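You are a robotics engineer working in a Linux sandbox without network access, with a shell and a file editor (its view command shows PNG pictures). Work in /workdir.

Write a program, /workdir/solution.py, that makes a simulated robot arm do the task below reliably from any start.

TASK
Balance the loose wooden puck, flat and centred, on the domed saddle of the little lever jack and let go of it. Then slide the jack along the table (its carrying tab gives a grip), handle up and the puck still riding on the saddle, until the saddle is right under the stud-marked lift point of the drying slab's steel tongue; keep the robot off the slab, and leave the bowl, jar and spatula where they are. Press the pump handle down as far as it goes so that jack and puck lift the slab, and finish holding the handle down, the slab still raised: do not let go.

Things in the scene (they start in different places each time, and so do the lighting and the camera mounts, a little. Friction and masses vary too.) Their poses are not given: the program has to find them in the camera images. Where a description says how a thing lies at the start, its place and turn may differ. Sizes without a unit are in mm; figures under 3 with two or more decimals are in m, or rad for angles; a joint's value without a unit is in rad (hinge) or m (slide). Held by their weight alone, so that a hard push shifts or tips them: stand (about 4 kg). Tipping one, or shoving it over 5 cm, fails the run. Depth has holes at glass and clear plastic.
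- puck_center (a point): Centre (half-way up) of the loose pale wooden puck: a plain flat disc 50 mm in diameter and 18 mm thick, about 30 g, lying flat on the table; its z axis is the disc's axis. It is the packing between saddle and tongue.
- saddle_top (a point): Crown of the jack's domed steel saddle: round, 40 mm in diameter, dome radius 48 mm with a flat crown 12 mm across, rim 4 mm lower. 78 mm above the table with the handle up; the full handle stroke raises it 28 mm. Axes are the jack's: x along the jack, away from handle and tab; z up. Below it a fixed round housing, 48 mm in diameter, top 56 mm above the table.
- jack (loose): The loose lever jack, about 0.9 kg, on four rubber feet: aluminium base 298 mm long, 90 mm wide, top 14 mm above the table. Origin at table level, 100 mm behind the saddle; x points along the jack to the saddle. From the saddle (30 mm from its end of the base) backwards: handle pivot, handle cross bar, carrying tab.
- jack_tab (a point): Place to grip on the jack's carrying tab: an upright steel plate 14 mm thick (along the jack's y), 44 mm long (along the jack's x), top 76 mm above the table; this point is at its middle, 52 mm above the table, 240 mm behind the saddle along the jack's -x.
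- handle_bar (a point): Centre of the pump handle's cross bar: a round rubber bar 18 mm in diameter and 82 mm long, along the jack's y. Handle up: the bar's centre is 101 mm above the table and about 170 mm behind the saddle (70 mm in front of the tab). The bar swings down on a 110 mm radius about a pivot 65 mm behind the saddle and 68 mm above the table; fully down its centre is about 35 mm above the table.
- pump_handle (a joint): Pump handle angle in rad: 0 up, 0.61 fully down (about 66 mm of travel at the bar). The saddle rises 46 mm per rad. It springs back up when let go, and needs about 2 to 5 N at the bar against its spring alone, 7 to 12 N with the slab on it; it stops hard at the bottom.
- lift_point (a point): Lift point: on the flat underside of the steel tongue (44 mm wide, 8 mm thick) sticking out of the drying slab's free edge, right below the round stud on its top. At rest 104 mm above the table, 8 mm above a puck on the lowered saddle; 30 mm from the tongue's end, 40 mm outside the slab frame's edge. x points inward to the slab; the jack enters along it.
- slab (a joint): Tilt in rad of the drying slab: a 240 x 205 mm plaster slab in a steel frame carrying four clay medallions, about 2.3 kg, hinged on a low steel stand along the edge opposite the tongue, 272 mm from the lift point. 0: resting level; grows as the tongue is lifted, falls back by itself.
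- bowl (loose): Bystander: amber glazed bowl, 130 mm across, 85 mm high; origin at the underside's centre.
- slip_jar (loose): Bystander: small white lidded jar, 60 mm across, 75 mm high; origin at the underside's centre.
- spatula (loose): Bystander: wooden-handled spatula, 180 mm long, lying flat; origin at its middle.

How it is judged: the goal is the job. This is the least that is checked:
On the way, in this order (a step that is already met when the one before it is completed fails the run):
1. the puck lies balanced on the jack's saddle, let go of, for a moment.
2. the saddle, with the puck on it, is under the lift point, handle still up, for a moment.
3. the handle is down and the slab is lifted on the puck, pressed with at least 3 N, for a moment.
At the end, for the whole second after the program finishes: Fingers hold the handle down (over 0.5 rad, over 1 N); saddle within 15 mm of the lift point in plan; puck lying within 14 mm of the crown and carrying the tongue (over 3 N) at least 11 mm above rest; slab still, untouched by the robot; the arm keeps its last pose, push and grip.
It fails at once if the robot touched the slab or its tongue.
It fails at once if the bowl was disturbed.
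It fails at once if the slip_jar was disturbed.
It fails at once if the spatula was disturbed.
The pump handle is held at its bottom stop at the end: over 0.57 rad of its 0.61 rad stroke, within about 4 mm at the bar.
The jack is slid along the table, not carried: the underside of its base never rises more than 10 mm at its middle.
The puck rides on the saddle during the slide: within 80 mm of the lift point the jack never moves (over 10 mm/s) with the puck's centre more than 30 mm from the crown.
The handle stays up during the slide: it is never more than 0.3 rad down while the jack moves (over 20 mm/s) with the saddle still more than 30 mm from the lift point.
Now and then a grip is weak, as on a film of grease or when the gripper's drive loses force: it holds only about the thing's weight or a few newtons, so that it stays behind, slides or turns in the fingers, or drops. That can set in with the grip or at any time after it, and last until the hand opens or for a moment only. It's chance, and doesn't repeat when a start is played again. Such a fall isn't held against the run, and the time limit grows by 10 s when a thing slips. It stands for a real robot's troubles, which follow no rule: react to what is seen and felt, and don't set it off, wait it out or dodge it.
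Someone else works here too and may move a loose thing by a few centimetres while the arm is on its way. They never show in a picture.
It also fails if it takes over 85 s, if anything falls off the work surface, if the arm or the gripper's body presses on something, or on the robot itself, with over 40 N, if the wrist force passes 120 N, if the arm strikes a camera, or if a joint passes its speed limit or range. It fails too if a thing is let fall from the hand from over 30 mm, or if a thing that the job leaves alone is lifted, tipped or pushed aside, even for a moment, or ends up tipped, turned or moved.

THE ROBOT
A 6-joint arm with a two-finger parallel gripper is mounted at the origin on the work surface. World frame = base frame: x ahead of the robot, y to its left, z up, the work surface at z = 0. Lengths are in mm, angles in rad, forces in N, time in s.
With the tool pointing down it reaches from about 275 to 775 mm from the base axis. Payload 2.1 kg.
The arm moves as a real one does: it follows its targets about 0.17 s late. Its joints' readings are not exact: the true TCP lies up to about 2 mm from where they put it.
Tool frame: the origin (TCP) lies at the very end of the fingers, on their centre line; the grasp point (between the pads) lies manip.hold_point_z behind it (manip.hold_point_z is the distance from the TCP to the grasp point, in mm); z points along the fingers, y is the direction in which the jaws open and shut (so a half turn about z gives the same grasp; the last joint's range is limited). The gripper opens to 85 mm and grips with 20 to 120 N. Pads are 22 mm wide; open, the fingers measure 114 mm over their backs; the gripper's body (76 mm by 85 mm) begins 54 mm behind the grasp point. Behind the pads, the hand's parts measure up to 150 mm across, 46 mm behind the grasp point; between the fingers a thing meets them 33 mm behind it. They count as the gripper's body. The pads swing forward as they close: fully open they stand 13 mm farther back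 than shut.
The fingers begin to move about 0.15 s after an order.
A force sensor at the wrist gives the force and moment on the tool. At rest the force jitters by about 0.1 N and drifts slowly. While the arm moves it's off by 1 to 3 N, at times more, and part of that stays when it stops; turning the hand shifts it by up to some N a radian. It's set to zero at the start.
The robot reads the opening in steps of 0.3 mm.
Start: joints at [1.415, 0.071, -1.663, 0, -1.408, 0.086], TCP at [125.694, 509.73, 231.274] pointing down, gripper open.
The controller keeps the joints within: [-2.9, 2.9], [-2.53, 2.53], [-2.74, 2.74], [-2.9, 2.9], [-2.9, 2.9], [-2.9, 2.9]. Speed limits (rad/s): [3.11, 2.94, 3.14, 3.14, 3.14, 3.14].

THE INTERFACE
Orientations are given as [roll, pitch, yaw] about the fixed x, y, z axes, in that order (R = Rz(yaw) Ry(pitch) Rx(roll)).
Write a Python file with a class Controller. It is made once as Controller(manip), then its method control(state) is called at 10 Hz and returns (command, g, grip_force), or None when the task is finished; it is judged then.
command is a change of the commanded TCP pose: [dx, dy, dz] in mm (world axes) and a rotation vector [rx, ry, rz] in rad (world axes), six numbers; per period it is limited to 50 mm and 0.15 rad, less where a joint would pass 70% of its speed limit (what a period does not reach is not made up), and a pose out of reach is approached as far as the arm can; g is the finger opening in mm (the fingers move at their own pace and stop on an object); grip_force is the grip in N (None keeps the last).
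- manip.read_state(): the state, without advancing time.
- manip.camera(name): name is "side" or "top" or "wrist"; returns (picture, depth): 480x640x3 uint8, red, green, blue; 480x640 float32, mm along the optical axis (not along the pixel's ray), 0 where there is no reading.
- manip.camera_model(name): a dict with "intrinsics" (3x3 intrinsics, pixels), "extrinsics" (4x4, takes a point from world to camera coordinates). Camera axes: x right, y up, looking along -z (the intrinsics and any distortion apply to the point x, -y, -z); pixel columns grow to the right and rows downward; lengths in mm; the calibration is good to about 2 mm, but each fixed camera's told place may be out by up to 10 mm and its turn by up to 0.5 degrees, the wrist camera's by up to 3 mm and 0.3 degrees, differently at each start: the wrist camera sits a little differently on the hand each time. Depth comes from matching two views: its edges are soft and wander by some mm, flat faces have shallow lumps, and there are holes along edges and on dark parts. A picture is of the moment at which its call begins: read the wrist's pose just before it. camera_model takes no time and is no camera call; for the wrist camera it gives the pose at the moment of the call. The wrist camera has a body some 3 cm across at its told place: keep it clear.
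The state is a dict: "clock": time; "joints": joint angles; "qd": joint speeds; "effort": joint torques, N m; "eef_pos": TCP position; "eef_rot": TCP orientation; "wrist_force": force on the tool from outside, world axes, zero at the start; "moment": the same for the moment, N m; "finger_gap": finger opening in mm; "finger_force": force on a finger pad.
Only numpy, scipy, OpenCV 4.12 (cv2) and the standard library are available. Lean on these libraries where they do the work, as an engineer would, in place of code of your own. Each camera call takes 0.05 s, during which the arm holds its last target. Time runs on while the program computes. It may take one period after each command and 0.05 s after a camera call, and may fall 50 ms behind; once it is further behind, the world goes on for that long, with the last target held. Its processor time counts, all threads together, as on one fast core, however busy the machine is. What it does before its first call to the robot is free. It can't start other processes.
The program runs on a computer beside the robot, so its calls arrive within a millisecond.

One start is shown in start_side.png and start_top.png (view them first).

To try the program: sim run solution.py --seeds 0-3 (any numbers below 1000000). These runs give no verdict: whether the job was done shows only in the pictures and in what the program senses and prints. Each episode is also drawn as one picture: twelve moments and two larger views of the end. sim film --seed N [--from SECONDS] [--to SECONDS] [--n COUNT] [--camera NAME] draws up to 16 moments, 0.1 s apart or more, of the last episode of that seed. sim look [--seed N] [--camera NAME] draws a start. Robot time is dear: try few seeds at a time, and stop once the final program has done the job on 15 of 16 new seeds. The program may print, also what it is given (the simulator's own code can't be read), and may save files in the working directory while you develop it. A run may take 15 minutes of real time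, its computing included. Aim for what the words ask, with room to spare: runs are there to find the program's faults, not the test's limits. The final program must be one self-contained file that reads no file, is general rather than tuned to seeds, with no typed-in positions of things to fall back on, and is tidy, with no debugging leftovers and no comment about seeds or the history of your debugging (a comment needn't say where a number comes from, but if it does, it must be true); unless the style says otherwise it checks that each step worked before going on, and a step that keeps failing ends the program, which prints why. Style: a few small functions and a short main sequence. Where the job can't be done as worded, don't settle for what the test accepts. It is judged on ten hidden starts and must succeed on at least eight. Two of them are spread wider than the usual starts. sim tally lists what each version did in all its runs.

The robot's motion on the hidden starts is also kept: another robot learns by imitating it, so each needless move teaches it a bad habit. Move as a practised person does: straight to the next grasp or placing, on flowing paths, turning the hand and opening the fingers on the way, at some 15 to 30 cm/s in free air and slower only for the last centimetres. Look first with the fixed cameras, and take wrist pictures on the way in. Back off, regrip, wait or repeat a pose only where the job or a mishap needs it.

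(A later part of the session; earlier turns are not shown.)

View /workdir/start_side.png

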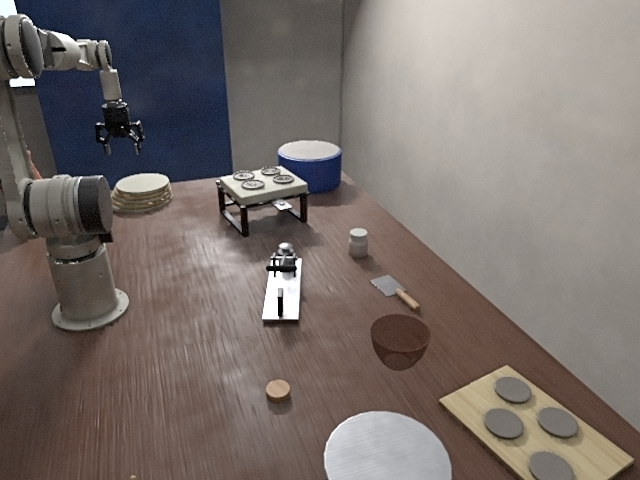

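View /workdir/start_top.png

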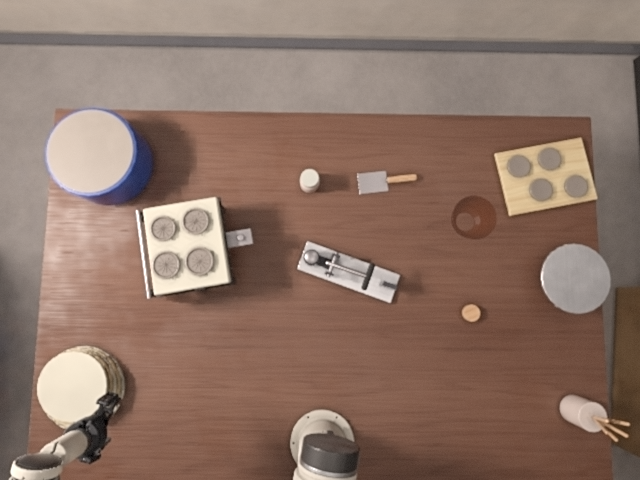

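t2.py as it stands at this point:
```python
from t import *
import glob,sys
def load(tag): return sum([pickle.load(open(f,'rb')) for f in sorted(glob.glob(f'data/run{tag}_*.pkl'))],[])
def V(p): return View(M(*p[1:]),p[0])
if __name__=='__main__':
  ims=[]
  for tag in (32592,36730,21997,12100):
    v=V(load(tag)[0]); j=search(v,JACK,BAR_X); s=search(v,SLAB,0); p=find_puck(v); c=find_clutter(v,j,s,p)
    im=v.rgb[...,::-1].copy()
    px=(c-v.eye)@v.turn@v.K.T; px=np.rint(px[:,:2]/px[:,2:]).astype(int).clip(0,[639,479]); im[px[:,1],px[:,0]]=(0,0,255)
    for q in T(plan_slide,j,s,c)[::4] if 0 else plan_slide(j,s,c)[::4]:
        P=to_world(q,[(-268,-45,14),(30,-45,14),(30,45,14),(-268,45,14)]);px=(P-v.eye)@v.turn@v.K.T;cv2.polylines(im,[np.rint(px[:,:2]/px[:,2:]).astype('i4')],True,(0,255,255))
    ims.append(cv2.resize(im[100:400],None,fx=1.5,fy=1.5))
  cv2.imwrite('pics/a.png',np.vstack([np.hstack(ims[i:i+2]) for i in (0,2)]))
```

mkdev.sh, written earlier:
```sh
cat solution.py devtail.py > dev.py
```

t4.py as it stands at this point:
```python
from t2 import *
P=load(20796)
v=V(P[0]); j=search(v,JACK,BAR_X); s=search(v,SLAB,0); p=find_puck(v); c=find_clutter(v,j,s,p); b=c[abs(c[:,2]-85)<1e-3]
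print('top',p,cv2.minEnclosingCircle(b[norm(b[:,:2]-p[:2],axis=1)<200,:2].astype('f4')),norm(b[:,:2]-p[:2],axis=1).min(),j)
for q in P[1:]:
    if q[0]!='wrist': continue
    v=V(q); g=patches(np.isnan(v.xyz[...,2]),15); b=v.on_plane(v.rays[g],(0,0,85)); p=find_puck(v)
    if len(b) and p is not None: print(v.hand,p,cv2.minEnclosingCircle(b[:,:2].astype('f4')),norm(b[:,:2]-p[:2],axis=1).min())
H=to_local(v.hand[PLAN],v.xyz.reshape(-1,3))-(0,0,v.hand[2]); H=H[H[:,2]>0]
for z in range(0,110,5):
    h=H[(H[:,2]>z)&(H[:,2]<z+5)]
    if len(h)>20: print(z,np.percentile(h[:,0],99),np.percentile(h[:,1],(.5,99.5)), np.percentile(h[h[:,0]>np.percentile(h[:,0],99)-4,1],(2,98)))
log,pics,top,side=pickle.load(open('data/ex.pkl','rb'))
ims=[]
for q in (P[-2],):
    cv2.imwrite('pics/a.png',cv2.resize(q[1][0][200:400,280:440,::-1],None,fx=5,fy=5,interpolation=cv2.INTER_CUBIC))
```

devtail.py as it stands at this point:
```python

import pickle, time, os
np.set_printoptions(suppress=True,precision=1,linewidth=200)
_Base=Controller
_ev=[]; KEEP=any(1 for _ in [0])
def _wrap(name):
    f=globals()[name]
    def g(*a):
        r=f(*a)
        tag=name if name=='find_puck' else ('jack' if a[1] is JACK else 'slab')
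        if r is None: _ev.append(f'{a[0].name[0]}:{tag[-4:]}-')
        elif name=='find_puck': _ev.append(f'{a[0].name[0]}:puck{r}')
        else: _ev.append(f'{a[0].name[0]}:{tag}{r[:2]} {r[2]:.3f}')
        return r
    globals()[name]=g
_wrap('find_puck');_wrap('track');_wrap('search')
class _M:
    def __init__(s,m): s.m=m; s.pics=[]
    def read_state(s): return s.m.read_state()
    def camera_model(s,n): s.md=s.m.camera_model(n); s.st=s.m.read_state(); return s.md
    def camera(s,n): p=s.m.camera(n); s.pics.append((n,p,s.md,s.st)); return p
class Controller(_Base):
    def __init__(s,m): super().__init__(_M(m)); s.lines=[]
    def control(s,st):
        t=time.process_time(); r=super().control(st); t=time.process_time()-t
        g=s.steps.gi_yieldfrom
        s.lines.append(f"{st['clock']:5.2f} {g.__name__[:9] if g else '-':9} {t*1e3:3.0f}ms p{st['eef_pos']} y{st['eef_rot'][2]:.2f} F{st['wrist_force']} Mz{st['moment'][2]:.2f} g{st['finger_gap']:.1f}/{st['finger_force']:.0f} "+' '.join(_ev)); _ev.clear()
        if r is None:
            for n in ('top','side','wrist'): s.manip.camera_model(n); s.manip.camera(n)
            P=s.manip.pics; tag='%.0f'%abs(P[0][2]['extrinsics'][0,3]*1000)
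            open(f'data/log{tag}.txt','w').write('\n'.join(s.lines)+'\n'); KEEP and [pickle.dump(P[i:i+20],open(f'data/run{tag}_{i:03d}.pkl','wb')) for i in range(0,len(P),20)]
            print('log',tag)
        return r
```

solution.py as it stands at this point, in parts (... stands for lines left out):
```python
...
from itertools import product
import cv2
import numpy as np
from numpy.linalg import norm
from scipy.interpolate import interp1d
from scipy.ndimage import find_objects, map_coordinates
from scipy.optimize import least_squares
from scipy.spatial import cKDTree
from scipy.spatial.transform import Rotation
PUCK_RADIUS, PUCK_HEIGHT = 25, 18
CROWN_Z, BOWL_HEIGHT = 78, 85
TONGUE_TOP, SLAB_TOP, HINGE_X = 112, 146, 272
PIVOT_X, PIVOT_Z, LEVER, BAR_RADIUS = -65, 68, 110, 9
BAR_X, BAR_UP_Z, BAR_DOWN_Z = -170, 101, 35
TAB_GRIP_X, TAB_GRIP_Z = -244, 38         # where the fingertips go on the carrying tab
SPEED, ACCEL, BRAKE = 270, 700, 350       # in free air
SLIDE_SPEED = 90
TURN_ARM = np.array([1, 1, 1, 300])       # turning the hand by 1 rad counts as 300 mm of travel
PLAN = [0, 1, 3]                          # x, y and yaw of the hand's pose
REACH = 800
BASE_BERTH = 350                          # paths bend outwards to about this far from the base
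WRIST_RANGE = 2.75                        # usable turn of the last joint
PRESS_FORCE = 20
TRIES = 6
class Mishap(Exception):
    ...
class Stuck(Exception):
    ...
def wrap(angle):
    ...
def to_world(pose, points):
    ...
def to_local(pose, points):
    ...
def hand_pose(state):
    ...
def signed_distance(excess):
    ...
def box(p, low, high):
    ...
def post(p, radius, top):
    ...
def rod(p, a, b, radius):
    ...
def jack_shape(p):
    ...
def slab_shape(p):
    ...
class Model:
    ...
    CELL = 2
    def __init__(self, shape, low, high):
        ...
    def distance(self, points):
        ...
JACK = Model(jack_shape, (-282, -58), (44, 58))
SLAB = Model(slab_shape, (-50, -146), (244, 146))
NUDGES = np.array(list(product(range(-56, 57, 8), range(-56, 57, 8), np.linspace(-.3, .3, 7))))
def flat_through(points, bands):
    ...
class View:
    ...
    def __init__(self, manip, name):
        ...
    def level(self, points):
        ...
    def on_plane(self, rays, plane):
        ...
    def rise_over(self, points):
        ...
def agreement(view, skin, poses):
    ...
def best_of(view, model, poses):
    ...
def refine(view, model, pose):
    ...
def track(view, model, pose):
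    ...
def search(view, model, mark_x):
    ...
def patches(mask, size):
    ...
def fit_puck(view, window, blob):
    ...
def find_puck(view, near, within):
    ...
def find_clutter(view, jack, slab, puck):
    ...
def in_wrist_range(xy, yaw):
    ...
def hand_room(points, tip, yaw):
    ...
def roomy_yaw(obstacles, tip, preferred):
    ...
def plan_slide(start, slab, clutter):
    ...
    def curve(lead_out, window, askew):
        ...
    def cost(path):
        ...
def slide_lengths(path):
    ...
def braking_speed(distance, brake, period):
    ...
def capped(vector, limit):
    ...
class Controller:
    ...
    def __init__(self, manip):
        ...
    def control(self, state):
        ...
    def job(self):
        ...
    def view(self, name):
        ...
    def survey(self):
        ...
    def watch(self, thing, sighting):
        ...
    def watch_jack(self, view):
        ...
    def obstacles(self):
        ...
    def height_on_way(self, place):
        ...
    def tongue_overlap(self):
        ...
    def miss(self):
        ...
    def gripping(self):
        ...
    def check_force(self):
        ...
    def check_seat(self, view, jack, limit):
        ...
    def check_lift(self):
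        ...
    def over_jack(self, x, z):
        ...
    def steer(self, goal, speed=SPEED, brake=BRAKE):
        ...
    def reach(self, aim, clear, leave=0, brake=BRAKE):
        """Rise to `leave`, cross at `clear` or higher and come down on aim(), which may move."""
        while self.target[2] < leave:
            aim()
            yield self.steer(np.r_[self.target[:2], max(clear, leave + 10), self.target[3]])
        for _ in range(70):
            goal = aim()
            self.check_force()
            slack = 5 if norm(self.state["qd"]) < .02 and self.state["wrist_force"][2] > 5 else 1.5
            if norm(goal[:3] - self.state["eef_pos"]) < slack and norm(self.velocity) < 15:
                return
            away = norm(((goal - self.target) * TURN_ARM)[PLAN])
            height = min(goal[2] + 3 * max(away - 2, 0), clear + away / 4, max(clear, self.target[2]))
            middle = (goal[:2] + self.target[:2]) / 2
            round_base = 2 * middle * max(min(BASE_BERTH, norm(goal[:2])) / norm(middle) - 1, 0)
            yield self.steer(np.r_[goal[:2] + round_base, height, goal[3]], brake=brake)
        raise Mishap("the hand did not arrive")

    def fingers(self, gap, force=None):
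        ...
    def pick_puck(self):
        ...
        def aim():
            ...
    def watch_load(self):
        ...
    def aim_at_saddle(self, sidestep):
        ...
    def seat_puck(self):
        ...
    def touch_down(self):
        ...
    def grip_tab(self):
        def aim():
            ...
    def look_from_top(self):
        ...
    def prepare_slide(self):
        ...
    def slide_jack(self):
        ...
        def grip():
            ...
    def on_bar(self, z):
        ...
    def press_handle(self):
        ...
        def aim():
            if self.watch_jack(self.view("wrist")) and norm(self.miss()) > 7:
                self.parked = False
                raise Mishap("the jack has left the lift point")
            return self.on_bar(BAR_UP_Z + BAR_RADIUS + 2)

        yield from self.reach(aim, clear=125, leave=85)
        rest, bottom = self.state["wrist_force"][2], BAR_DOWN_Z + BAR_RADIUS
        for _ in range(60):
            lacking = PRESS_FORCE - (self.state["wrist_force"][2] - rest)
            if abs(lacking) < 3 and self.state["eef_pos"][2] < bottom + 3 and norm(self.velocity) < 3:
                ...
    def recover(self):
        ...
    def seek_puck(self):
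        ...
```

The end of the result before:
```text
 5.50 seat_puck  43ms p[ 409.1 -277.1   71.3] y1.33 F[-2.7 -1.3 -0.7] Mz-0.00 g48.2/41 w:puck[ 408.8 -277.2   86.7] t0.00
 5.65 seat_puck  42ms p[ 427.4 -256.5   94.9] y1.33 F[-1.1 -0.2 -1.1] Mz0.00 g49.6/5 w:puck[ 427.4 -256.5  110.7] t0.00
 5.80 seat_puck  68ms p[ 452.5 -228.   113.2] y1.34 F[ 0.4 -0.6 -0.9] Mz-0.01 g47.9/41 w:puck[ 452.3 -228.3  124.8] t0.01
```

```bash
cd /workdir; sh mkdev.sh; sed -i 's/pickle.dump(P\[i:i+20\]/pickle.dump(P[:1]+P[-3:]/; s/range(0,len(P),20)/[0]/' dev.py; rm -f data/run*; sim run dev.py --seeds 11,28,33,13; cat > t4.py <<'E'
from t2 import *
ims=[]
for f in sorted(glob.glob('data/run*')):
    P=pickle.load(open(f,'rb')); a,b=P[0][1][0],P[1][1][0]
    ims.append(cv2.resize(np.hstack([a[130:330,200:540,::-1],b[130:330,200:540,::-1],cv2.absdiff(a,b)[130:330,200:540].clip(0,63)*4]),None,fx=1.8,fy=1.8))
cv2.imwrite('pics/a.png',np.vstack(ims))
E
python3 t4.py; awk 'length>100{print FILENAME": "FNR": "length}' solution.py
```

View /workdir/pics/a.png

```bash
cd /workdir; sed -n '1,470p' solution.py
```

```text
seed 11: ran (20.67 s, 0.17 s of it while the program computed)
  peaks (forces smoothed over 0.04 s; joint_speed as a share of its limit): {'wrist_N': 20.92, 'joint_speed': 0.28}
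  printed:
    Holding the handle down: tongue up 19 mm, saddle 3 mm from the lift point.
    log 34539
seed 28: ran (20.11 s, 0.11 s of it while the program computed)
  peaks (forces smoothed over 0.04 s; joint_speed as a share of its limit): {'wrist_N': 21.68, 'joint_speed': 0.24}
  printed:
    Holding the handle down: tongue up 19 mm, saddle 1 mm from the lift point.
    log 31541
seed 33: ran (23.07 s, 0.17 s of it while the program computed)
  peaks (forces smoothed over 0.04 s; joint_speed as a share of its limit): {'wrist_N': 20.8, 'joint_speed': 0.27}; upsets: ['puck was moved 18 mm at 3.9 s']
  printed:
    Mishap at 6.6 s: the puck slipped from the fingers.
    Holding the handle down: tongue up 20 mm, saddle 1 mm from the lift point.
    log 17839
seed 13: ran (19.39 s, 0.24 s of it while the program computed)
  peaks (forces smoothed over 0.04 s; joint_speed as a share of its limit): {'wrist_N': 21.34, 'joint_speed': 0.26}; upsets: ['puck was moved 32 mm at 3.3 s']
  printed:
    Holding the handle down: tongue up 19 mm, saddle 1 mm from the lift point.
    log 32231
seed 11 drawn, picture: /workdir/pics/film_48_11.png
seed 13 drawn, picture: /workdir/pics/film_48_13.png
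seed 28 drawn, picture: /workdir/pics/film_48_28.png
seed 33 drawn, picture: /workdir/pics/film_48_33.png
4 run
import 3.153306245803833 271 453
solution.py: 129: 102
solution.py: 265: 101
solution.py: 306: 103
solution.py: 329: 101
solution.py: 492: 102
solution.py: 676: 102
```

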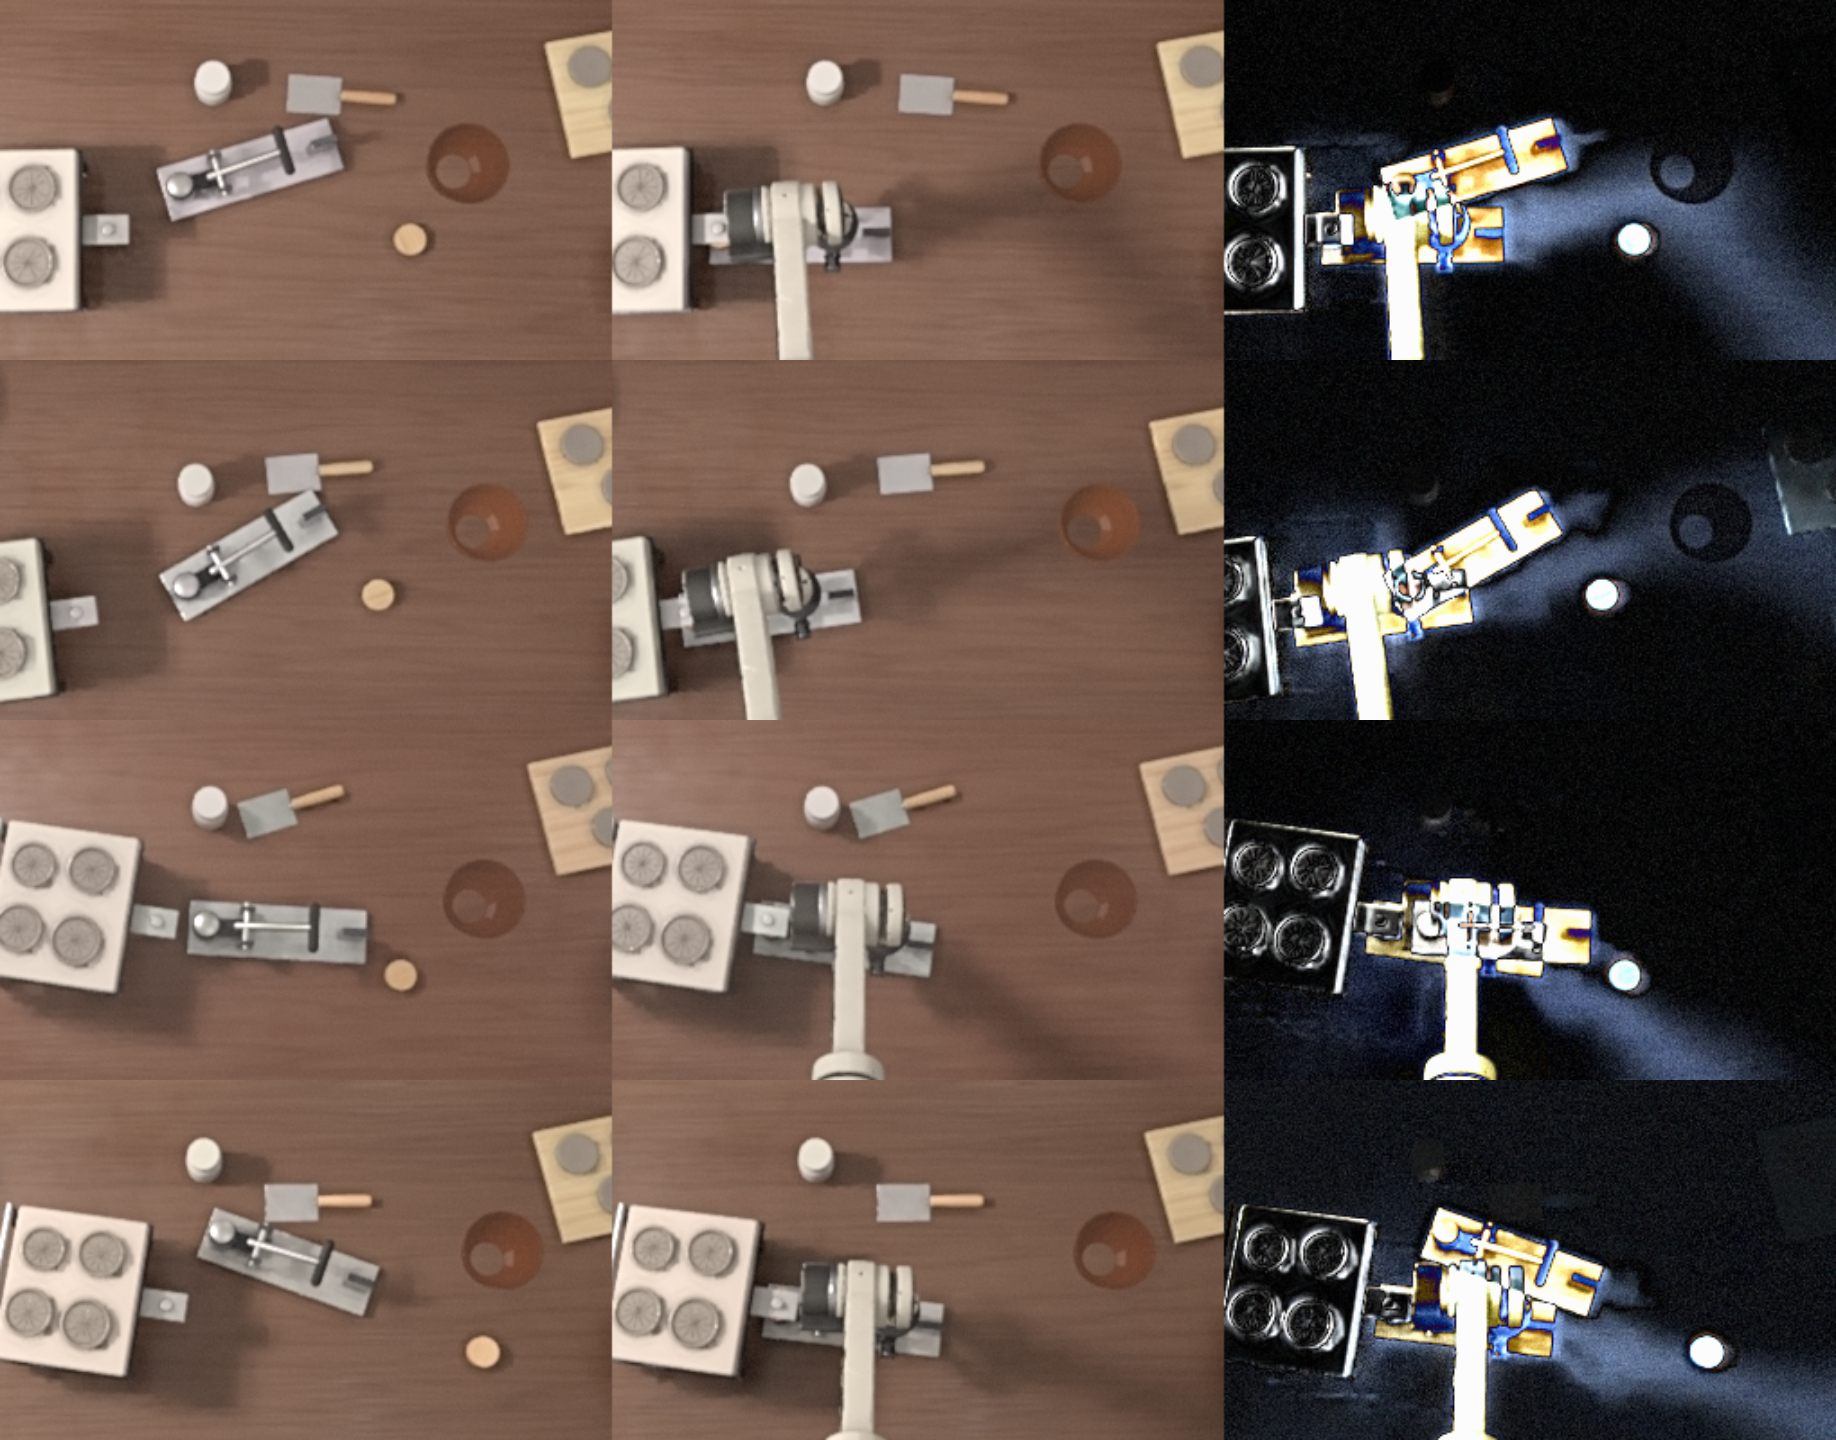

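```text
"""Seat the puck on the jack's saddle, slide the jack under the slab's tongue and pump it up.

Units are mm, rad, N and s. A pose on the table is (x, y, yaw): the jack's has its origin
under the saddle, the slab's under the lift point. The hand always points down: (x, y, z, yaw).
"""
from itertools import product

import cv2
import numpy as np
from numpy.linalg import norm
from scipy.interpolate import interp1d
from scipy.ndimage import find_objects, map_coordinates
from scipy.optimize import least_squares
from scipy.spatial import cKDTree
from scipy.spatial.transform import Rotation

PUCK_RADIUS, PUCK_HEIGHT = 25, 18
CROWN_Z, BOWL_HEIGHT = 78, 85
TONGUE_TOP, SLAB_TOP, HINGE_X = 112, 146, 272
PIVOT_X, PIVOT_Z, LEVER, BAR_RADIUS = -65, 68, 110, 9
BAR_X, BAR_UP_Z, BAR_DOWN_Z = -170, 101, 35
TAB_GRIP_X, TAB_GRIP_Z = -244, 38         # where the fingertips go on the carrying tab

SPEED, ACCEL, BRAKE = 270, 700, 350       # in free air
SLIDE_SPEED = 90
TURN_ARM = np.array([1, 1, 1, 300])       # turning the hand by 1 rad counts as 300 mm of travel
PLAN = [0, 1, 3]                          # x, y and yaw of the hand's pose
REACH = 800
BASE_BERTH = 350                          # paths bend outwards to about this far from the base
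WRIST_RANGE = 2.75                        # usable turn of the last joint
PRESS_FORCE = 20
TRIES = 6


class Mishap(Exception):
    """A step did not work and is worth another try."""


class Stuck(Exception):
    """The job cannot go on."""


# ---------------------------------------------------------------- geometry

def wrap(angle):
    return (angle + np.pi) % (2 * np.pi) - np.pi


def to_world(pose, points):
    """Points (..., 2 or 3) in the frame of a pose (..., 3), as world points; broadcasts."""
    x, y, yaw = np.moveaxis(np.asarray(pose), -1, 0)
    u, v, *z = np.moveaxis(np.asarray(points), -1, 0)
    c, s = np.cos(yaw), np.sin(yaw)
    return np.stack(np.broadcast_arrays(x + c * u - s * v, y + s * u + c * v, *z), -1)


def to_local(pose, points):
    shifted = np.array(points, float)
    shifted[..., :2] -= pose[:2]
    return to_world((0, 0, -pose[2]), shifted)


def hand_pose(state):
    """The hand's pose, with its yaw counted on from the arm's bearing as the last joint turns."""
    bearing = np.arctan2(state["eef_pos"][1], state["eef_pos"][0])
    return np.r_[state["eef_pos"], bearing + wrap(state["eef_rot"][2] - bearing)]


def signed_distance(excess):
    """Distance to a solid's surface, from how far a point exceeds it along each axis."""
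    return norm(np.maximum(excess, 0), axis=-1) + np.minimum(excess.max(-1), 0)


def box(p, low, high):
    return signed_distance(np.maximum(np.subtract(low, p), p - high))


def post(p, radius, top):
    return signed_distance(np.c_[norm(p[:, :2], axis=1) - radius, p[:, 2] - top])


def rod(p, a, b, radius):
    axis = np.subtract(b, a)
    along = np.clip((p - a) @ axis / max(axis @ axis, 1e-9), 0, 1)
    return norm(p - a - along[:, None] * axis, axis=1) - radius


def jack_shape(p):
    """Signed distance to the jack, handle up, and the table round it."""
    p = np.c_[p[:, 0], abs(p[:, 1]), p[:, 2]]
    return np.min([
        p[:, 2],
        box(p, (-268, -45, -30), (30, 45, 14)),                                  # base
        post(p, 24, 56),                                                         # housing
        np.maximum(post(p, 20, CROWN_Z), post(p, 0, 30.4) - 48),                 # domed saddle
        box(p, (-61, -15, 0), (0, 15, 40)),                                      # link cover
        box(p, (-78, 24, 0), (-52, 32, 80)),                                     # pivot cheeks
        rod(p, (PIVOT_X, 0, PIVOT_Z), (PIVOT_X, 34, PIVOT_Z), 6),                # axle
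        rod(p, (-51, 0, 63.6), (BAR_X, 0, BAR_UP_Z), 7),                         # lever
        rod(p, (BAR_X, 0, BAR_UP_Z), (BAR_X, 32, BAR_UP_Z), BAR_RADIUS),         # cross bar
        box(p, (-262, -7, 0), (-218, 7, 76))], 0)                                # tab


def slab_shape(p):
    """Signed distance to the resting slab and the table round it."""
    return np.min([
        p[:, 2],
        box(p, (-30, -22, 104), (45, 22, TONGUE_TOP)),                           # tongue
        rod(p, (0, 0, 111), (0, 0, 112), 8),                                     # stud
        box(p, (40, -125, 100), (255, 125, 114)),                                # frame
        box(p, (45, -120, 104), (250, 120, SLAB_TOP))], 0)                       # plaster


class Model:
    """A shape's distance field over a plan rectangle, and points on what shows from above."""
    CELL = 2

    def __init__(self, shape, low, high):
        self.low, self.high = np.r_[low, -10], np.r_[high, 160]
        grid = np.stack(np.mgrid[tuple(map(slice, self.low, self.high + 1, [self.CELL] * 3))], -1)
        self.field = shape(grid.reshape(-1, 3)).reshape(grid.shape[:3])
        top = np.dstack([grid[:, :, 0, :2], np.where(self.field <= 0, grid[..., 2], 0).max(2)])
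        fine, coarse = (top[::n, ::n].reshape(-1, 3).astype(np.float32) for n in (3, 9))
        detail = lambda p: (p[:, 2] > 60) & (p[:, 2] < 125)
        self.solid = fine[fine[:, 2] > 0]
        self.skin = np.r_[fine[detail(fine)], coarse[~detail(coarse)]]

    def distance(self, points):
        return map_coordinates(self.field, (points - self.low).T / self.CELL, order=1, mode="nearest")


JACK = Model(jack_shape, (-282, -58), (44, 58))
SLAB = Model(slab_shape, (-50, -146), (244, 146))
NUDGES = np.array(list(product(range(-56, 57, 8), range(-56, 57, 8), np.linspace(-.3, .3, 7))))


# ---------------------------------------------------------------- seeing

def flat_through(points, bands):
    """(a, b, c) of the plane z = ax + by + c that most points lie on, within narrowing bands."""
    basis = np.c_[points[:, :2], np.ones(len(points))]
    plane = np.array([0, 0, np.median(points[:, 2])])
    for band in bands:
        on = abs(basis @ plane - points[:, 2]) < band
        plane = np.linalg.lstsq(basis[on], points[on, 2], rcond=None)[0]
    return plane


class View:
    """One picture as world points, with the camera's height and tilt corrected on the table."""

    def __init__(self, manip, name):
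        model = manip.camera_model(name)
        self.name, self.hand = name, hand_pose(manip.read_state())
        self.rgb, depth = manip.camera(name)
        self.K = np.array(model["intrinsics"]) * (1, -1, -1)
        pose = np.linalg.inv(model["extrinsics"])
        self.turn, self.eye = pose[:3, :3], pose[:3, 3]
        rows, cols = np.indices(depth.shape, np.float32)
        self.rays = np.dstack([cols, rows, np.ones_like(rows)]) @ np.linalg.inv(self.K).T
        seen = self.rays * np.where(depth > 0, depth, np.nan)[..., None]
        self.level(seen[::6, ::6].reshape(-1, 3) @ self.turn.T + self.eye)
        self.xyz = seen @ self.turn.T + self.eye

    def level(self, points):
        points = points[abs(points[:, 2]) < 25]
        if len(points) < 500:
            return
        plane = flat_through(points - (*self.eye[:2], 0), (8, 5, 4))
        self.turn = Rotation.from_rotvec([-plane[1], plane[0], 0]).as_matrix() @ self.turn
        self.eye = self.eye - (0, 0, plane[2])

    def on_plane(self, rays, plane):
        """Where pixels' rays meet the plane z = ax + by + c."""
        rays, normal = rays @ self.turn.T, np.array([plane[0], plane[1], -1])
        return self.eye - rays * ((self.eye @ normal + plane[2]) / (rays @ normal))[:, None]

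    def rise_over(self, points):
        """How much higher than each point lies what is seen in its direction; NaN if unseen."""
        pixels = (points - self.eye) @ (self.turn @ self.K.T)
        cols, rows = (np.rint(pixels[..., i] / pixels[..., 2]).astype(int) for i in (0, 1))
        inside = (cols >= 0) & (cols < 640) & (rows >= 0) & (rows < 480)
        heights = self.xyz[rows * inside, cols * inside, 2]
        return np.where(inside, heights - points[..., 2], np.nan)


def agreement(view, skin, poses):
    """For each pose, the shares of a skin that the view confirms and that it sees through."""
    rise = view.rise_over(to_world(poses[:, None].astype(np.float32), skin))
    sag = 7 + .3 * skin[:, 2]             # soft depth edges round off tall, thin parts
    return ((rise < 8) & (rise > -sag)).mean(1), (rise <= -sag).mean(1)


def best_of(view, model, poses):
    """The pose that fits best: a sample of the skin shortlists, all of it decides."""
    for skin, keep in ((model.skin[::7], 80), (model.skin, 1)):
        confirmed, refuted = agreement(view, skin, poses)
        poses = poses[np.argsort(refuted - confirmed)[:keep]]
    return poses[0]


def refine(view, model, pose):
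    """Fit the model's shape to the points round a pose; None if the view doesn't bear it out."""
    points = (view.xyz[::3, ::3] if view.name == "wrist" else view.xyz).reshape(-1, 3)
    points = points[(abs(points[:, 0] - pose[0]) < 300) & (abs(points[:, 1] - pose[1]) < 300)]
    near = to_local(pose, points)
    points = points[np.all((near > model.low) & (near < model.high), 1)]
    if len(points) < 300:
        return None
    pose = least_squares(lambda q: model.distance(to_local(q, points)), pose, loss="cauchy",
                         f_scale=2, x_scale=(1, 1, .01), xtol=1e-5, ftol=1e-5, max_nfev=12).x
    confirmed, refuted = agreement(view, model.skin, pose[None])
    return pose if confirmed[0] > .25 and refuted[0] < .25 * confirmed[0] else None


def track(view, model, pose):
    """The pose of a thing last seen at `pose`, even if it has been nudged since; or None."""
    confirmed, refuted = agreement(view, model.skin, pose[None])
    if refuted[0] > .2 * confirmed[0]:
        pose = best_of(view, model, pose + NUDGES)
    return refine(view, model, pose)


def search(view, model, mark_x):
    """Find a thing anywhere by its part that is about 110 mm high, at `mark_x` on its axis."""
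    marks = view.xyz[abs(view.xyz[..., 2] - 111) < 8][:, :2]
    cells, counts = np.unique(np.rint(marks / 16) * 16, axis=0, return_counts=True)
    cells = cells[counts > 5]
    poses = np.array([(x, y, yaw) for x, y in cells for yaw in np.arange(-np.pi, np.pi, .13)])
    poses[:, :2] = to_world(poses, (-mark_x, 0))
    return refine(view, model, best_of(view, model, best_of(view, model, poses) + NUDGES / 4))


def patches(mask, size):
    """A mask without its parts narrower than `size` pixels."""
    return cv2.morphologyEx(mask.astype(np.uint8), cv2.MORPH_OPEN, np.ones((size, size))) > 0


def fit_puck(view, window, blob):
    """The puck whose flat face fills a blob within a window of the picture, or None."""
    xyz = view.xyz[window]
    points = xyz[blob & np.isfinite(xyz[..., 2])]
    if len(points) < 60 or norm(points[:, :2].std(0)) > 1.3 * PUCK_RADIUS:
        return None
    noise = 1 + norm(points[0] - view.eye) / 300
    plane = flat_through(points, (10, 2 * noise, noise, noise))
    if norm(plane[:2]) > .6:
        return None
    face = blob & ~(abs(xyz[..., :2] @ plane[:2] + plane[2] - xyz[..., 2]) > noise)
    brush = cv2.getStructuringElement(cv2.MORPH_ELLIPSE, (int(.2 * face.sum() ** .5) * 2 + 1,) * 2)
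    face = cv2.morphologyEx(cv2.medianBlur(face.astype(np.uint8), 3), cv2.MORPH_OPEN, brush,
                            borderValue=0)
    outlines = cv2.findContours(face, cv2.RETR_EXTERNAL, cv2.CHAIN_APPROX_NONE)[0]
    if not outlines:
        return None
    cols, rows = max(outlines, key=len)[:, 0].T
    rim = view.on_plane(view.rays[window][rows, cols], plane)[:, :2]
    fit = least_squares(lambda c: norm(rim - c[:2], axis=1) - c[2], (*rim.mean(0), PUCK_RADIUS),
                        loss="cauchy", f_scale=noise / 3, max_nfev=15)
    if abs(fit.x[2] - PUCK_RADIUS) < 1 + noise and np.mean(abs(fit.fun) < .7 * noise) > .75:
        return np.r_[fit.x[:2], plane @ (*fit.x[:2], 1)]


def find_puck(view, near, within):
    """Centre of the upper face of the pale wooden disc, within some distance of a place; or None."""
    hue, saturation, value = cv2.split(cv2.cvtColor(view.rgb, cv2.COLOR_RGB2HSV))
    wood = (hue > 10) & (hue < 35) & (saturation > 45) & (value > 70) & ~(view.xyz[..., 2] < 7)
    labels = cv2.connectedComponents(patches(wood, 3).astype(np.uint8))[1]
    found = [fit_puck(view, window, labels[window] == label)
             for label, window in enumerate(find_objects(labels), 1)]
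    return next((p for p in found if p is not None and norm(p[:2] - near[:2]) < within), None)


def find_clutter(view, jack, slab, puck):
    """Points on all that stands on the table, but for the jack, the slab and the puck."""
    z = view.xyz[..., 2]
    red, _, blue = cv2.split(view.rgb)
    raised = (z > 8) & (z < 200)
    blade = patches((abs(z) < 12) & (blue > .92 * red), 7)
    things = raised | blade
    known = np.r_[to_world(jack, JACK.solid), to_world(slab, SLAB.solid)][:, :2]
    plan = view.xyz[things][:, :2]
    things[things] = (np.isinf(cKDTree(known).query(plan, distance_upper_bound=15)[0])
                      & (norm(plan - puck[:2], axis=1) > PUCK_RADIUS + 10))
    glaze = patches(np.isnan(z), 5)       # the bowl gives no depth
    bowl = view.on_plane(view.rays[glaze], (0, 0, BOWL_HEIGHT))
    return np.r_[view.xyz[patches(things, 3)], bowl][::3]


# ---------------------------------------------------------------- planning

def in_wrist_range(xy, yaw):
    return abs(np.arctan2(xy[1], xy[0]) - yaw) < WRIST_RANGE


def hand_room(points, tip, yaw):
    """Sideways room between the half-open hand, its fingertips at `tip`, and obstacle points."""
    x, y, z = to_local(np.r_[tip[:2], yaw], points).T
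    half_x = np.interp(z - tip[2], (40, 70, 110, 115, 120), (13, 20, 38, 38, 100))
    half_y = np.interp(z - tip[2], (15, 60), (49, 75))
    return signed_distance(np.c_[abs(x) - half_x, abs(y) - half_y]).min(initial=np.inf)


def roomy_yaw(obstacles, tip, preferred):
    """The turn of the hand nearest the preferred one that leaves it room at `tip`, and the room."""
    near = obstacles[(norm(obstacles[:, :2] - tip[:2], axis=1) < 150) & (obstacles[:, 2] > tip[2] + 4)]
    yaws = [preferred + turn for turn in sorted(np.linspace(-1.8, 1.8, 25), key=abs)]
    options = [(yaw, hand_room(near, tip, yaw)) for yaw in yaws if in_wrist_range(tip, yaw)]
    return max(options, key=lambda option: min(option[1], 18))


def plan_slide(start, slab, clutter):
    """Jack poses from its start to the lift point: a short curve that ends along the tongue
    and keeps the base clear of the clutter and of the stand's legs."""
    legs = to_world(slab, SLAB.solid[abs(SLAB.solid[:, 1]) > 95])
    obstacles = cKDTree(np.r_[clutter, legs][:, :2])
    outline = np.array([*product(np.linspace(-268, 30, 11), (-45, 45)), (30, 0), (-268, 0)])
    way, turn = slab[:2] - start[:2], wrap(slab[2] - start[2])
    lead_in = to_world(slab, (-.3 * norm(way), 0))
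    t = np.linspace(0, 1, 41)
    bezier = np.c_[(1 - t) ** 3, 3 * t * (1 - t) ** 2, 3 * t * t * (1 - t), t ** 3]

    def curve(lead_out, window, askew):
        turned = np.clip((t - window[0]) / (window[1] - window[0]), 0, 1)
        saddle = bezier @ [start[:2], to_world(start, lead_out) + way / 3, lead_in, slab[:2]]
        return np.c_[saddle, start[2] + (turn + askew) * turned * turned * (3 - 2 * turned)]

    def cost(path):
        room = obstacles.query(to_world(path[::3, None], outline), distance_upper_bound=50)[0].min(1)
        askew = abs(wrap(path[-1, 2] - slab[2]))
        return slide_lengths(path)[-1] + 1000 * askew + 4 * np.mean(np.maximum(40 - room, 0) ** 2)

    windows = ((0, .9), (0, .5), (.25, .9), (.5, .95))
    crowded = obstacles.query(to_world(slab, outline))[0].min() < 30
    choices = product(product((0, -40), (0, -50, 50)), windows, (0, -.2, .2) if crowded else (0,))
    return min((curve(*choice) for choice in choices), key=cost)


def slide_lengths(path):
    """Distance along a path of jack poses, counting at each step whichever end travels more."""
    ends = to_world(path[:, None], [(0, 0), (TAB_GRIP_X, 0)])
    return np.r_[0, np.cumsum(norm(np.diff(ends, axis=0), axis=2).max(1))]


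def braking_speed(distance, brake, period):
    """The highest speed from which `distance` is enough to stop."""
    return min(np.hypot(np.sqrt(2 * brake * distance), brake * period / 2) - brake * period / 2
               + 5, distance / period)


def capped(vector, limit):
    return vector * min(1, limit / max(norm(vector), 1e-9))


# ---------------------------------------------------------------- acting

class Controller:
    """Each step of the job is a generator that yields one command per control period."""

    def __init__(self, manip):
        self.manip = manip
        self.gap, self.force = 85, 40
        self.velocity = np.zeros(4)
        self.in_hand = None               # the puck's top in the hand's frame, while carried
        self.top_error = None             # how far off the top camera shows things
        self.seated = self.parked = False
        self.steps = self.job()

    def control(self, state):
        self.state, self.period = state, .1
        return next(self.steps, None)

    def job(self):
        self.target = hand_pose(self.state)
        try:
            self.survey()
            for attempt in range(TRIES):
                try:
                    if attempt:
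                        yield from self.recover()
                    if not self.seated:
                        yield from self.pick_puck()
                        yield from self.seat_puck()
                    if not self.parked:
                        yield from self.grip_tab()
                        yield from self.slide_jack()
                    yield from self.press_handle()
                    self.check_lift()
                    return
                except Mishap as mishap:
                    print(f"Mishap at {self.state['clock']:.1f} s: {mishap}.")
            raise Stuck(f"{TRIES} tries have failed")
        except Stuck as reason:
            print(f"Giving up: {reason}.")

    # ---- looking and checking

    def view(self, name):
        self.period = .15                 # the arm waits while a picture is taken
        return View(self.manip, name)

    def survey(self):
        for _ in range(3):
            view = self.view("top")
            found = search(view, JACK, BAR_X), search(view, SLAB, 0), find_puck(view, (0, 0), REACH)
            if all(thing is not None for thing in found):
                self.jack, self.slab, self.puck = found
                self.clutter = find_clutter(view, *found)
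                return
        raise Stuck("the top camera does not show the jack, the slab and the puck")

    def watch(self, thing, sighting):
        """Keep a sighting of "jack", "slab" or "puck", if there is one."""
        if sighting is not None:
            setattr(self, thing, sighting)
        return sighting is not None

    def watch_jack(self, view):
        return self.watch("jack", track(view, JACK, self.jack))

    def obstacles(self):
        return np.r_[self.clutter, to_world(self.jack, JACK.solid), to_world(self.slab, SLAB.solid)]

    def height_on_way(self, place):
        """Height of the tallest thing near the hand's line to a place; 25 if there is none."""
        points = self.obstacles()
        near = rod(points[:, :2], self.target[:2], place[:2], 120) < 0
        return points[near, 2].max(initial=25)

    def tongue_overlap(self):
        """How far a puck lowered straight onto the saddle would come too near the tongue."""
        return PUCK_RADIUS + 5 - slab_shape(to_local(self.slab, [(*self.jack[:2], 108)]))[0]

    def miss(self):
        """From the lift point to the saddle."""
        return (self.jack + self.top_error - self.slab)[:2]

    def gripping(self):
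        return self.state["finger_gap"] > self.gap + 3

    def check_force(self):
        if norm(self.state["wrist_force"]) > 35:
            raise Mishap("something is in the way")

    def check_seat(self, view, jack, limit):
        seat = (*jack[:2], CROWN_Z + PUCK_HEIGHT)
        if self.watch("puck", find_puck(view, jack, 200)) and norm(self.puck - seat) > limit:
            self.seated = False
            raise Mishap("the puck is not centred on the saddle")

    def check_lift(self):
        edge = to_world(self.slab, [(60, y, SLAB_TOP) for y in range(-105, 106, 5)])
        rise = self.view("top").rise_over(edge)
        lift = np.median(rise[rise < 50]) * HINGE_X / (HINGE_X - 60)
        if not lift > 13:
            raise Stuck("the handle is down but the slab did not rise")
        print(f"Holding the handle down: tongue up {lift:.0f} mm, "
              f"saddle {norm(self.miss()):.0f} mm from the lift point.")

    # ---- moving

    def over_jack(self, x, z):
        """The hand's pose above a point on the jack's axis, jaws across the jack."""
        xy = to_world(self.jack, (x, 0))
        yaws = self.jack[2] + np.pi * np.arange(-2, 3)
        yaw = min(yaws[in_wrist_range(xy, yaws)], key=lambda yaw: abs(yaw - self.target[3]))
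        return np.r_[xy, z, yaw]

    def steer(self, goal, speed=SPEED, brake=BRAKE):
        """One period's command towards a hand pose; height and plan each have their own pace."""
```

```bash
cd /workdir; grep -B6 -A14 -m1 recover data/log17839.txt | cut -c1-140; python3 - <<'E'
s=open('solution.py').read()
def rep(a,b):
    global s
    assert s.count(a)==1,a
    s=s.replace(a,b)
rep('''        return map_coordinates(self.field, (points - self.low).T / self.CELL, order=1, mode="nearest")''','''        cells = (points - self.low).T / self.CELL
        return map_coordinates(self.field, cells, order=1, mode="nearest")''')
rep("Centre of the upper face of the pale wooden disc, within some distance of a place; or None.","Centre of the wooden puck's upper face, within some distance of a place; or None.")
rep('''    near = obstacles[(norm(obstacles[:, :2] - tip[:2], axis=1) < 150) & (obstacles[:, 2] > tip[2] + 4)]''','''    above = obstacles[obstacles[:, 2] > tip[2] + 4]
    near = above[norm(above[:, :2] - tip[:2], axis=1) < 150]''')
rep('''        room = obstacles.query(to_world(path[::3, None], outline), distance_upper_bound=50)[0].min(1)''','''        swept = to_world(path[::3, None], outline)
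        room = obstacles.query(swept, distance_upper_bound=50)[0].min(1)''')
rep('''            height = min(goal[2] + 3 * max(away - 2, 0), clear + away / 4, max(clear, self.target[2]))''','''            funnel = goal[2] + 3 * max(away - 2, 0)
            height = min(funnel, clear + away / 4, max(clear, self.target[2]))''')
rep('''            slack = 5 if norm(self.state["qd"]) < .02 and self.state["wrist_force"][2] > 5 else 1.5
''','''            landed = norm(self.state["qd"]) < .02 and self.state["wrist_force"][2] > 5
            slack = 5 if landed else 1.5
''')
rep('''            if abs(lacking) < 3 and self.state["eef_pos"][2] < bottom + 3 and norm(self.velocity) < 3:''','''            down = self.state["eef_pos"][2] < bottom + 3
            if down and abs(lacking) < 3 and norm(self.velocity) < 3:''')
rep('''    return min(np.hypot(np.sqrt(2 * brake * distance), brake * period / 2) - brake * period / 2
               + 5, distance / period)''','''    half_step, creep = brake * period / 2, 5
    speed = np.sqrt(2 * brake * distance + half_step ** 2) - half_step + creep
    return min(speed, distance / period)''')
rep("REACH = 800\n","REACH = 800                               # the puck is looked for this far from the base\n")
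rep("PRESS_FORCE = 20\n","PRESS_FORCE = 20                          # more than spring and slab take: the stop has the rest\n")
rep('''"""A shape's distance field over a plan rectangle, and points on what shows from above."""''','''"""A shape's distance field over a plan rectangle, with points on what shows from above:
    `solid` covers the thing itself, `skin` also the table and is densest on the telling parts."""''')
open('solution.py','w').write(s)
E
sim run solution.py --seeds 1000-1007 | grep -v drawn
```

```text
 5.83 pick_puck   0ms p[ 546.7 -296.2    2.6] y2.08 F[-0.3 -0.3 -0.1] Mz-0.00 g68.0/0 
 5.92 pick_puck   0ms p[ 546.7 -296.2    2.6] y2.08 F[-0.3 -0.2 -0.3] Mz0.00 g62.3/0 
 6.03 pick_puck   0ms p[ 546.6 -296.2    2.9] y2.08 F[-1.1 -0.1  8.4] Mz0.00 g48.2/41 
 6.12 seat_puck  88ms p[ 546.8 -296.2    3. ] y2.08 F[-0.6 -0.1  2. ] Mz0.00 g48.2/41 w:puck[ 546.3 -296.3   17.9]
 6.28 seat_puck 131ms p[ 546.2 -296.     3.2] y2.08 F[-0.6 -0.2 -1.6] Mz0.00 g48.6/35 w:puck[ 545.8 -296.1   18.2]
 6.42 seat_puck  78ms p[ 545.6 -295.7   15.2] y2.08 F[-1.2 -1.1 -1.4] Mz-0.01 g49.9/0 w:puck[ 545.3 -296.    18. ]
 6.58 recover     0ms p[ 547.  -296.3   44.2] y2.08 F[-0.6  0.9  0.2] Mz0.00 g35.2/0 
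 6.67 recover     0ms p[ 546.9 -296.3   67.1] y2.08 F[-0.1  0.5 -0.8] Mz-0.01 g34.8/0 
 6.78 recover     0ms p[ 548.1 -296.8   88.2] y2.08 F[-0.4 -1.9  0.6] Mz-0.01 g40.9/0 
 6.88 recover     0ms p[ 548.1 -296.8  100.2] y2.08 F[-1.1  0.5 -0. ] Mz-0.00 g55.6/0 
 6.97 pick_puck 156ms p[ 547.5 -296.6  103.7] y2.08 F[-0.1 -0.3 -0.3] Mz0.00 g67.7/0 w:puck[ 545.6 -296.    18. ] w:puck[ 545.5 -296.    18.
 7.17 pick_puck  96ms p[ 547.4 -296.5   98.8] y2.08 F[-0.6 -0.6  1. ] Mz0.00 g68.0/0 w:puck[ 545.5 -296.1   17.9]
 7.33 pick_puck  80ms p[ 546.1 -295.9   78.2] y2.08 F[-1.3 -0.9 -0.4] Mz-0.01 g68.0/0 w:puck[ 545.2 -296.1   18. ]
 7.47 pick_puck 124ms p[ 545.2 -295.5   49.1] y2.08 F[-0.9  0.4 -2. ] Mz0.00 g68.0/0 w:puck[ 545.3 -295.8   18. ]
 7.62 pick_puck  97ms p[ 544.7 -295.3   25. ] y2.08 F[-0.3 -1.1 -0.7] Mz-0.01 g68.0/0 w:puck[ 545.3 -295.9   18. ]
 7.78 pick_puck  74ms p[ 544.9 -295.4    9.7] y2.08 F[ 0.5  1.  -0.2] Mz-0.00 g68.0/0 w:puck[ 545.2 -295.9   18. ]
 7.92 pick_puck  59ms p[ 545.2 -295.7    3.7] y2.08 F[0.1 0.2 0.1] Mz0.00 g68.0/0 w:puck[ 545.2 -295.8   17.9]
 8.07 pick_puck  63ms p[ 545.5 -296.     2.8] y2.08 F[-0.4 -0.2  0.1] Mz-0.00 g68.0/0 w:puck[ 545.3 -295.8   17.9]
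 8.22 pick_puck   0ms p[ 545.5 -296.     2.7] y2.08 F[-0.2 -0.3 -0.1] Mz-0.00 g68.0/0 
 8.32 pick_puck   0ms p[ 545.5 -296.     2.6] y2.08 F[ 0.  -0.3 -0.1] Mz0.00 g62.3/0 
 8.43 pick_puck   0ms p[ 545.4 -295.9    2.8] y2.08 F[-0.3 -0.4  9. ] Mz0.00 g48.2/41 
seed 1000: ran (21.2 s, 0.05 s of it while the program computed)
  peaks (forces smoothed over 0.04 s; joint_speed as a share of its limit): {'wrist_N': 22.44, 'joint_speed': 0.27}; upsets: ['puck was moved 30 mm at 3.5 s']
  printed:
    Holding the handle down: tongue up 23 mm, saddle 1 mm from the lift point.
seed 1001: ran (19.38 s, 0.08 s of it while the program computed)
  peaks (forces smoothed over 0.04 s; joint_speed as a share of its limit): {'wrist_N': 22.05, 'joint_speed': 0.3}; upsets: ['puck was moved 31 mm at 3.7 s']
  printed:
    Holding the handle down: tongue up 21 mm, saddle 1 mm from the lift point.
seed 1002: ran (20.76 s, 0.06 s of it while the program computed)
  peaks (forces smoothed over 0.04 s; joint_speed as a share of its limit): {'wrist_N': 20.9, 'joint_speed': 0.28}
  printed:
    Holding the handle down: tongue up 22 mm, saddle 2 mm from the lift point.
seed 1003: ran (20.26 s, 0.11 s of it while the program computed)
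  peaks (forces smoothed over 0.04 s; joint_speed as a share of its limit): {'wrist_N': 20.72, 'joint_speed': 0.28}; upsets: ['puck was moved 34 mm at 3.3 s']
  printed:
    Mishap at 12.8 s: the tab slipped in the fingers.
    Holding the handle down: tongue up 19 mm, saddle 1 mm from the lift point.
seed 1004: ran (22.26 s, 0.36 s of it while the program computed)
  peaks (forces smoothed over 0.04 s; joint_speed as a share of its limit): {'wrist_N': 11.52, 'joint_speed': 0.36}; upsets: ['puck was moved 32 mm at 3.1 s']
  printed:
    Mishap at 14.5 s: the tab slipped in the fingers.
    Mishap at 16.8 s: the fingers missed the tab.
    Mishap at 17.8 s: the fingers missed the tab.
    Mishap at 18.9 s: the fingers missed the tab.
    Mishap at 19.9 s: the fingers missed the tab.
    Mishap at 21.0 s: the fingers missed the tab.
    Giving up: 6 tries have failed.
seed 1005: ran (27.52 s, 0.07 s of it while the program computed)
  peaks (forces smoothed over 0.04 s; joint_speed as a share of its limit): {'wrist_N': 22.39, 'joint_speed': 0.25}
  printed:
    Mishap at 12.0 s: the puck is not centred on the saddle.
    Holding the handle down: tongue up 21 mm, saddle 2 mm from the lift point.
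seed 1006: stopped at 85.00 s: out of time (85.0 s, 0.11 s of it while the program computed)
  peaks (forces smoothed over 0.04 s; joint_speed as a share of its limit): {'wrist_N': 19.34, 'joint_speed': 0.33}; upsets: ['puck was moved 27 mm at 4.4 s']
  printed:
    Mishap at 25.3 s: the saddle did not reach the lift point.
    Mishap at 38.1 s: the saddle did not reach the lift point.
    Mishap at 51.0 s: the saddle did not reach the lift point.
    Mishap at 63.8 s: the saddle did not reach the lift point.
    Mishap at 76.7 s: the saddle did not reach the lift point.
seed 1007: ran (20.27 s, 0.12 s of it while the program computed)
  peaks (forces smoothed over 0.04 s; joint_speed as a share of its limit): {'wrist_N': 20.45, 'joint_speed': 0.3}; upsets: ['puck was moved 19 mm at 3.6 s']
  printed:
    Holding the handle down: tongue up 20 mm, saddle 2 mm from the lift point.
8 run
```

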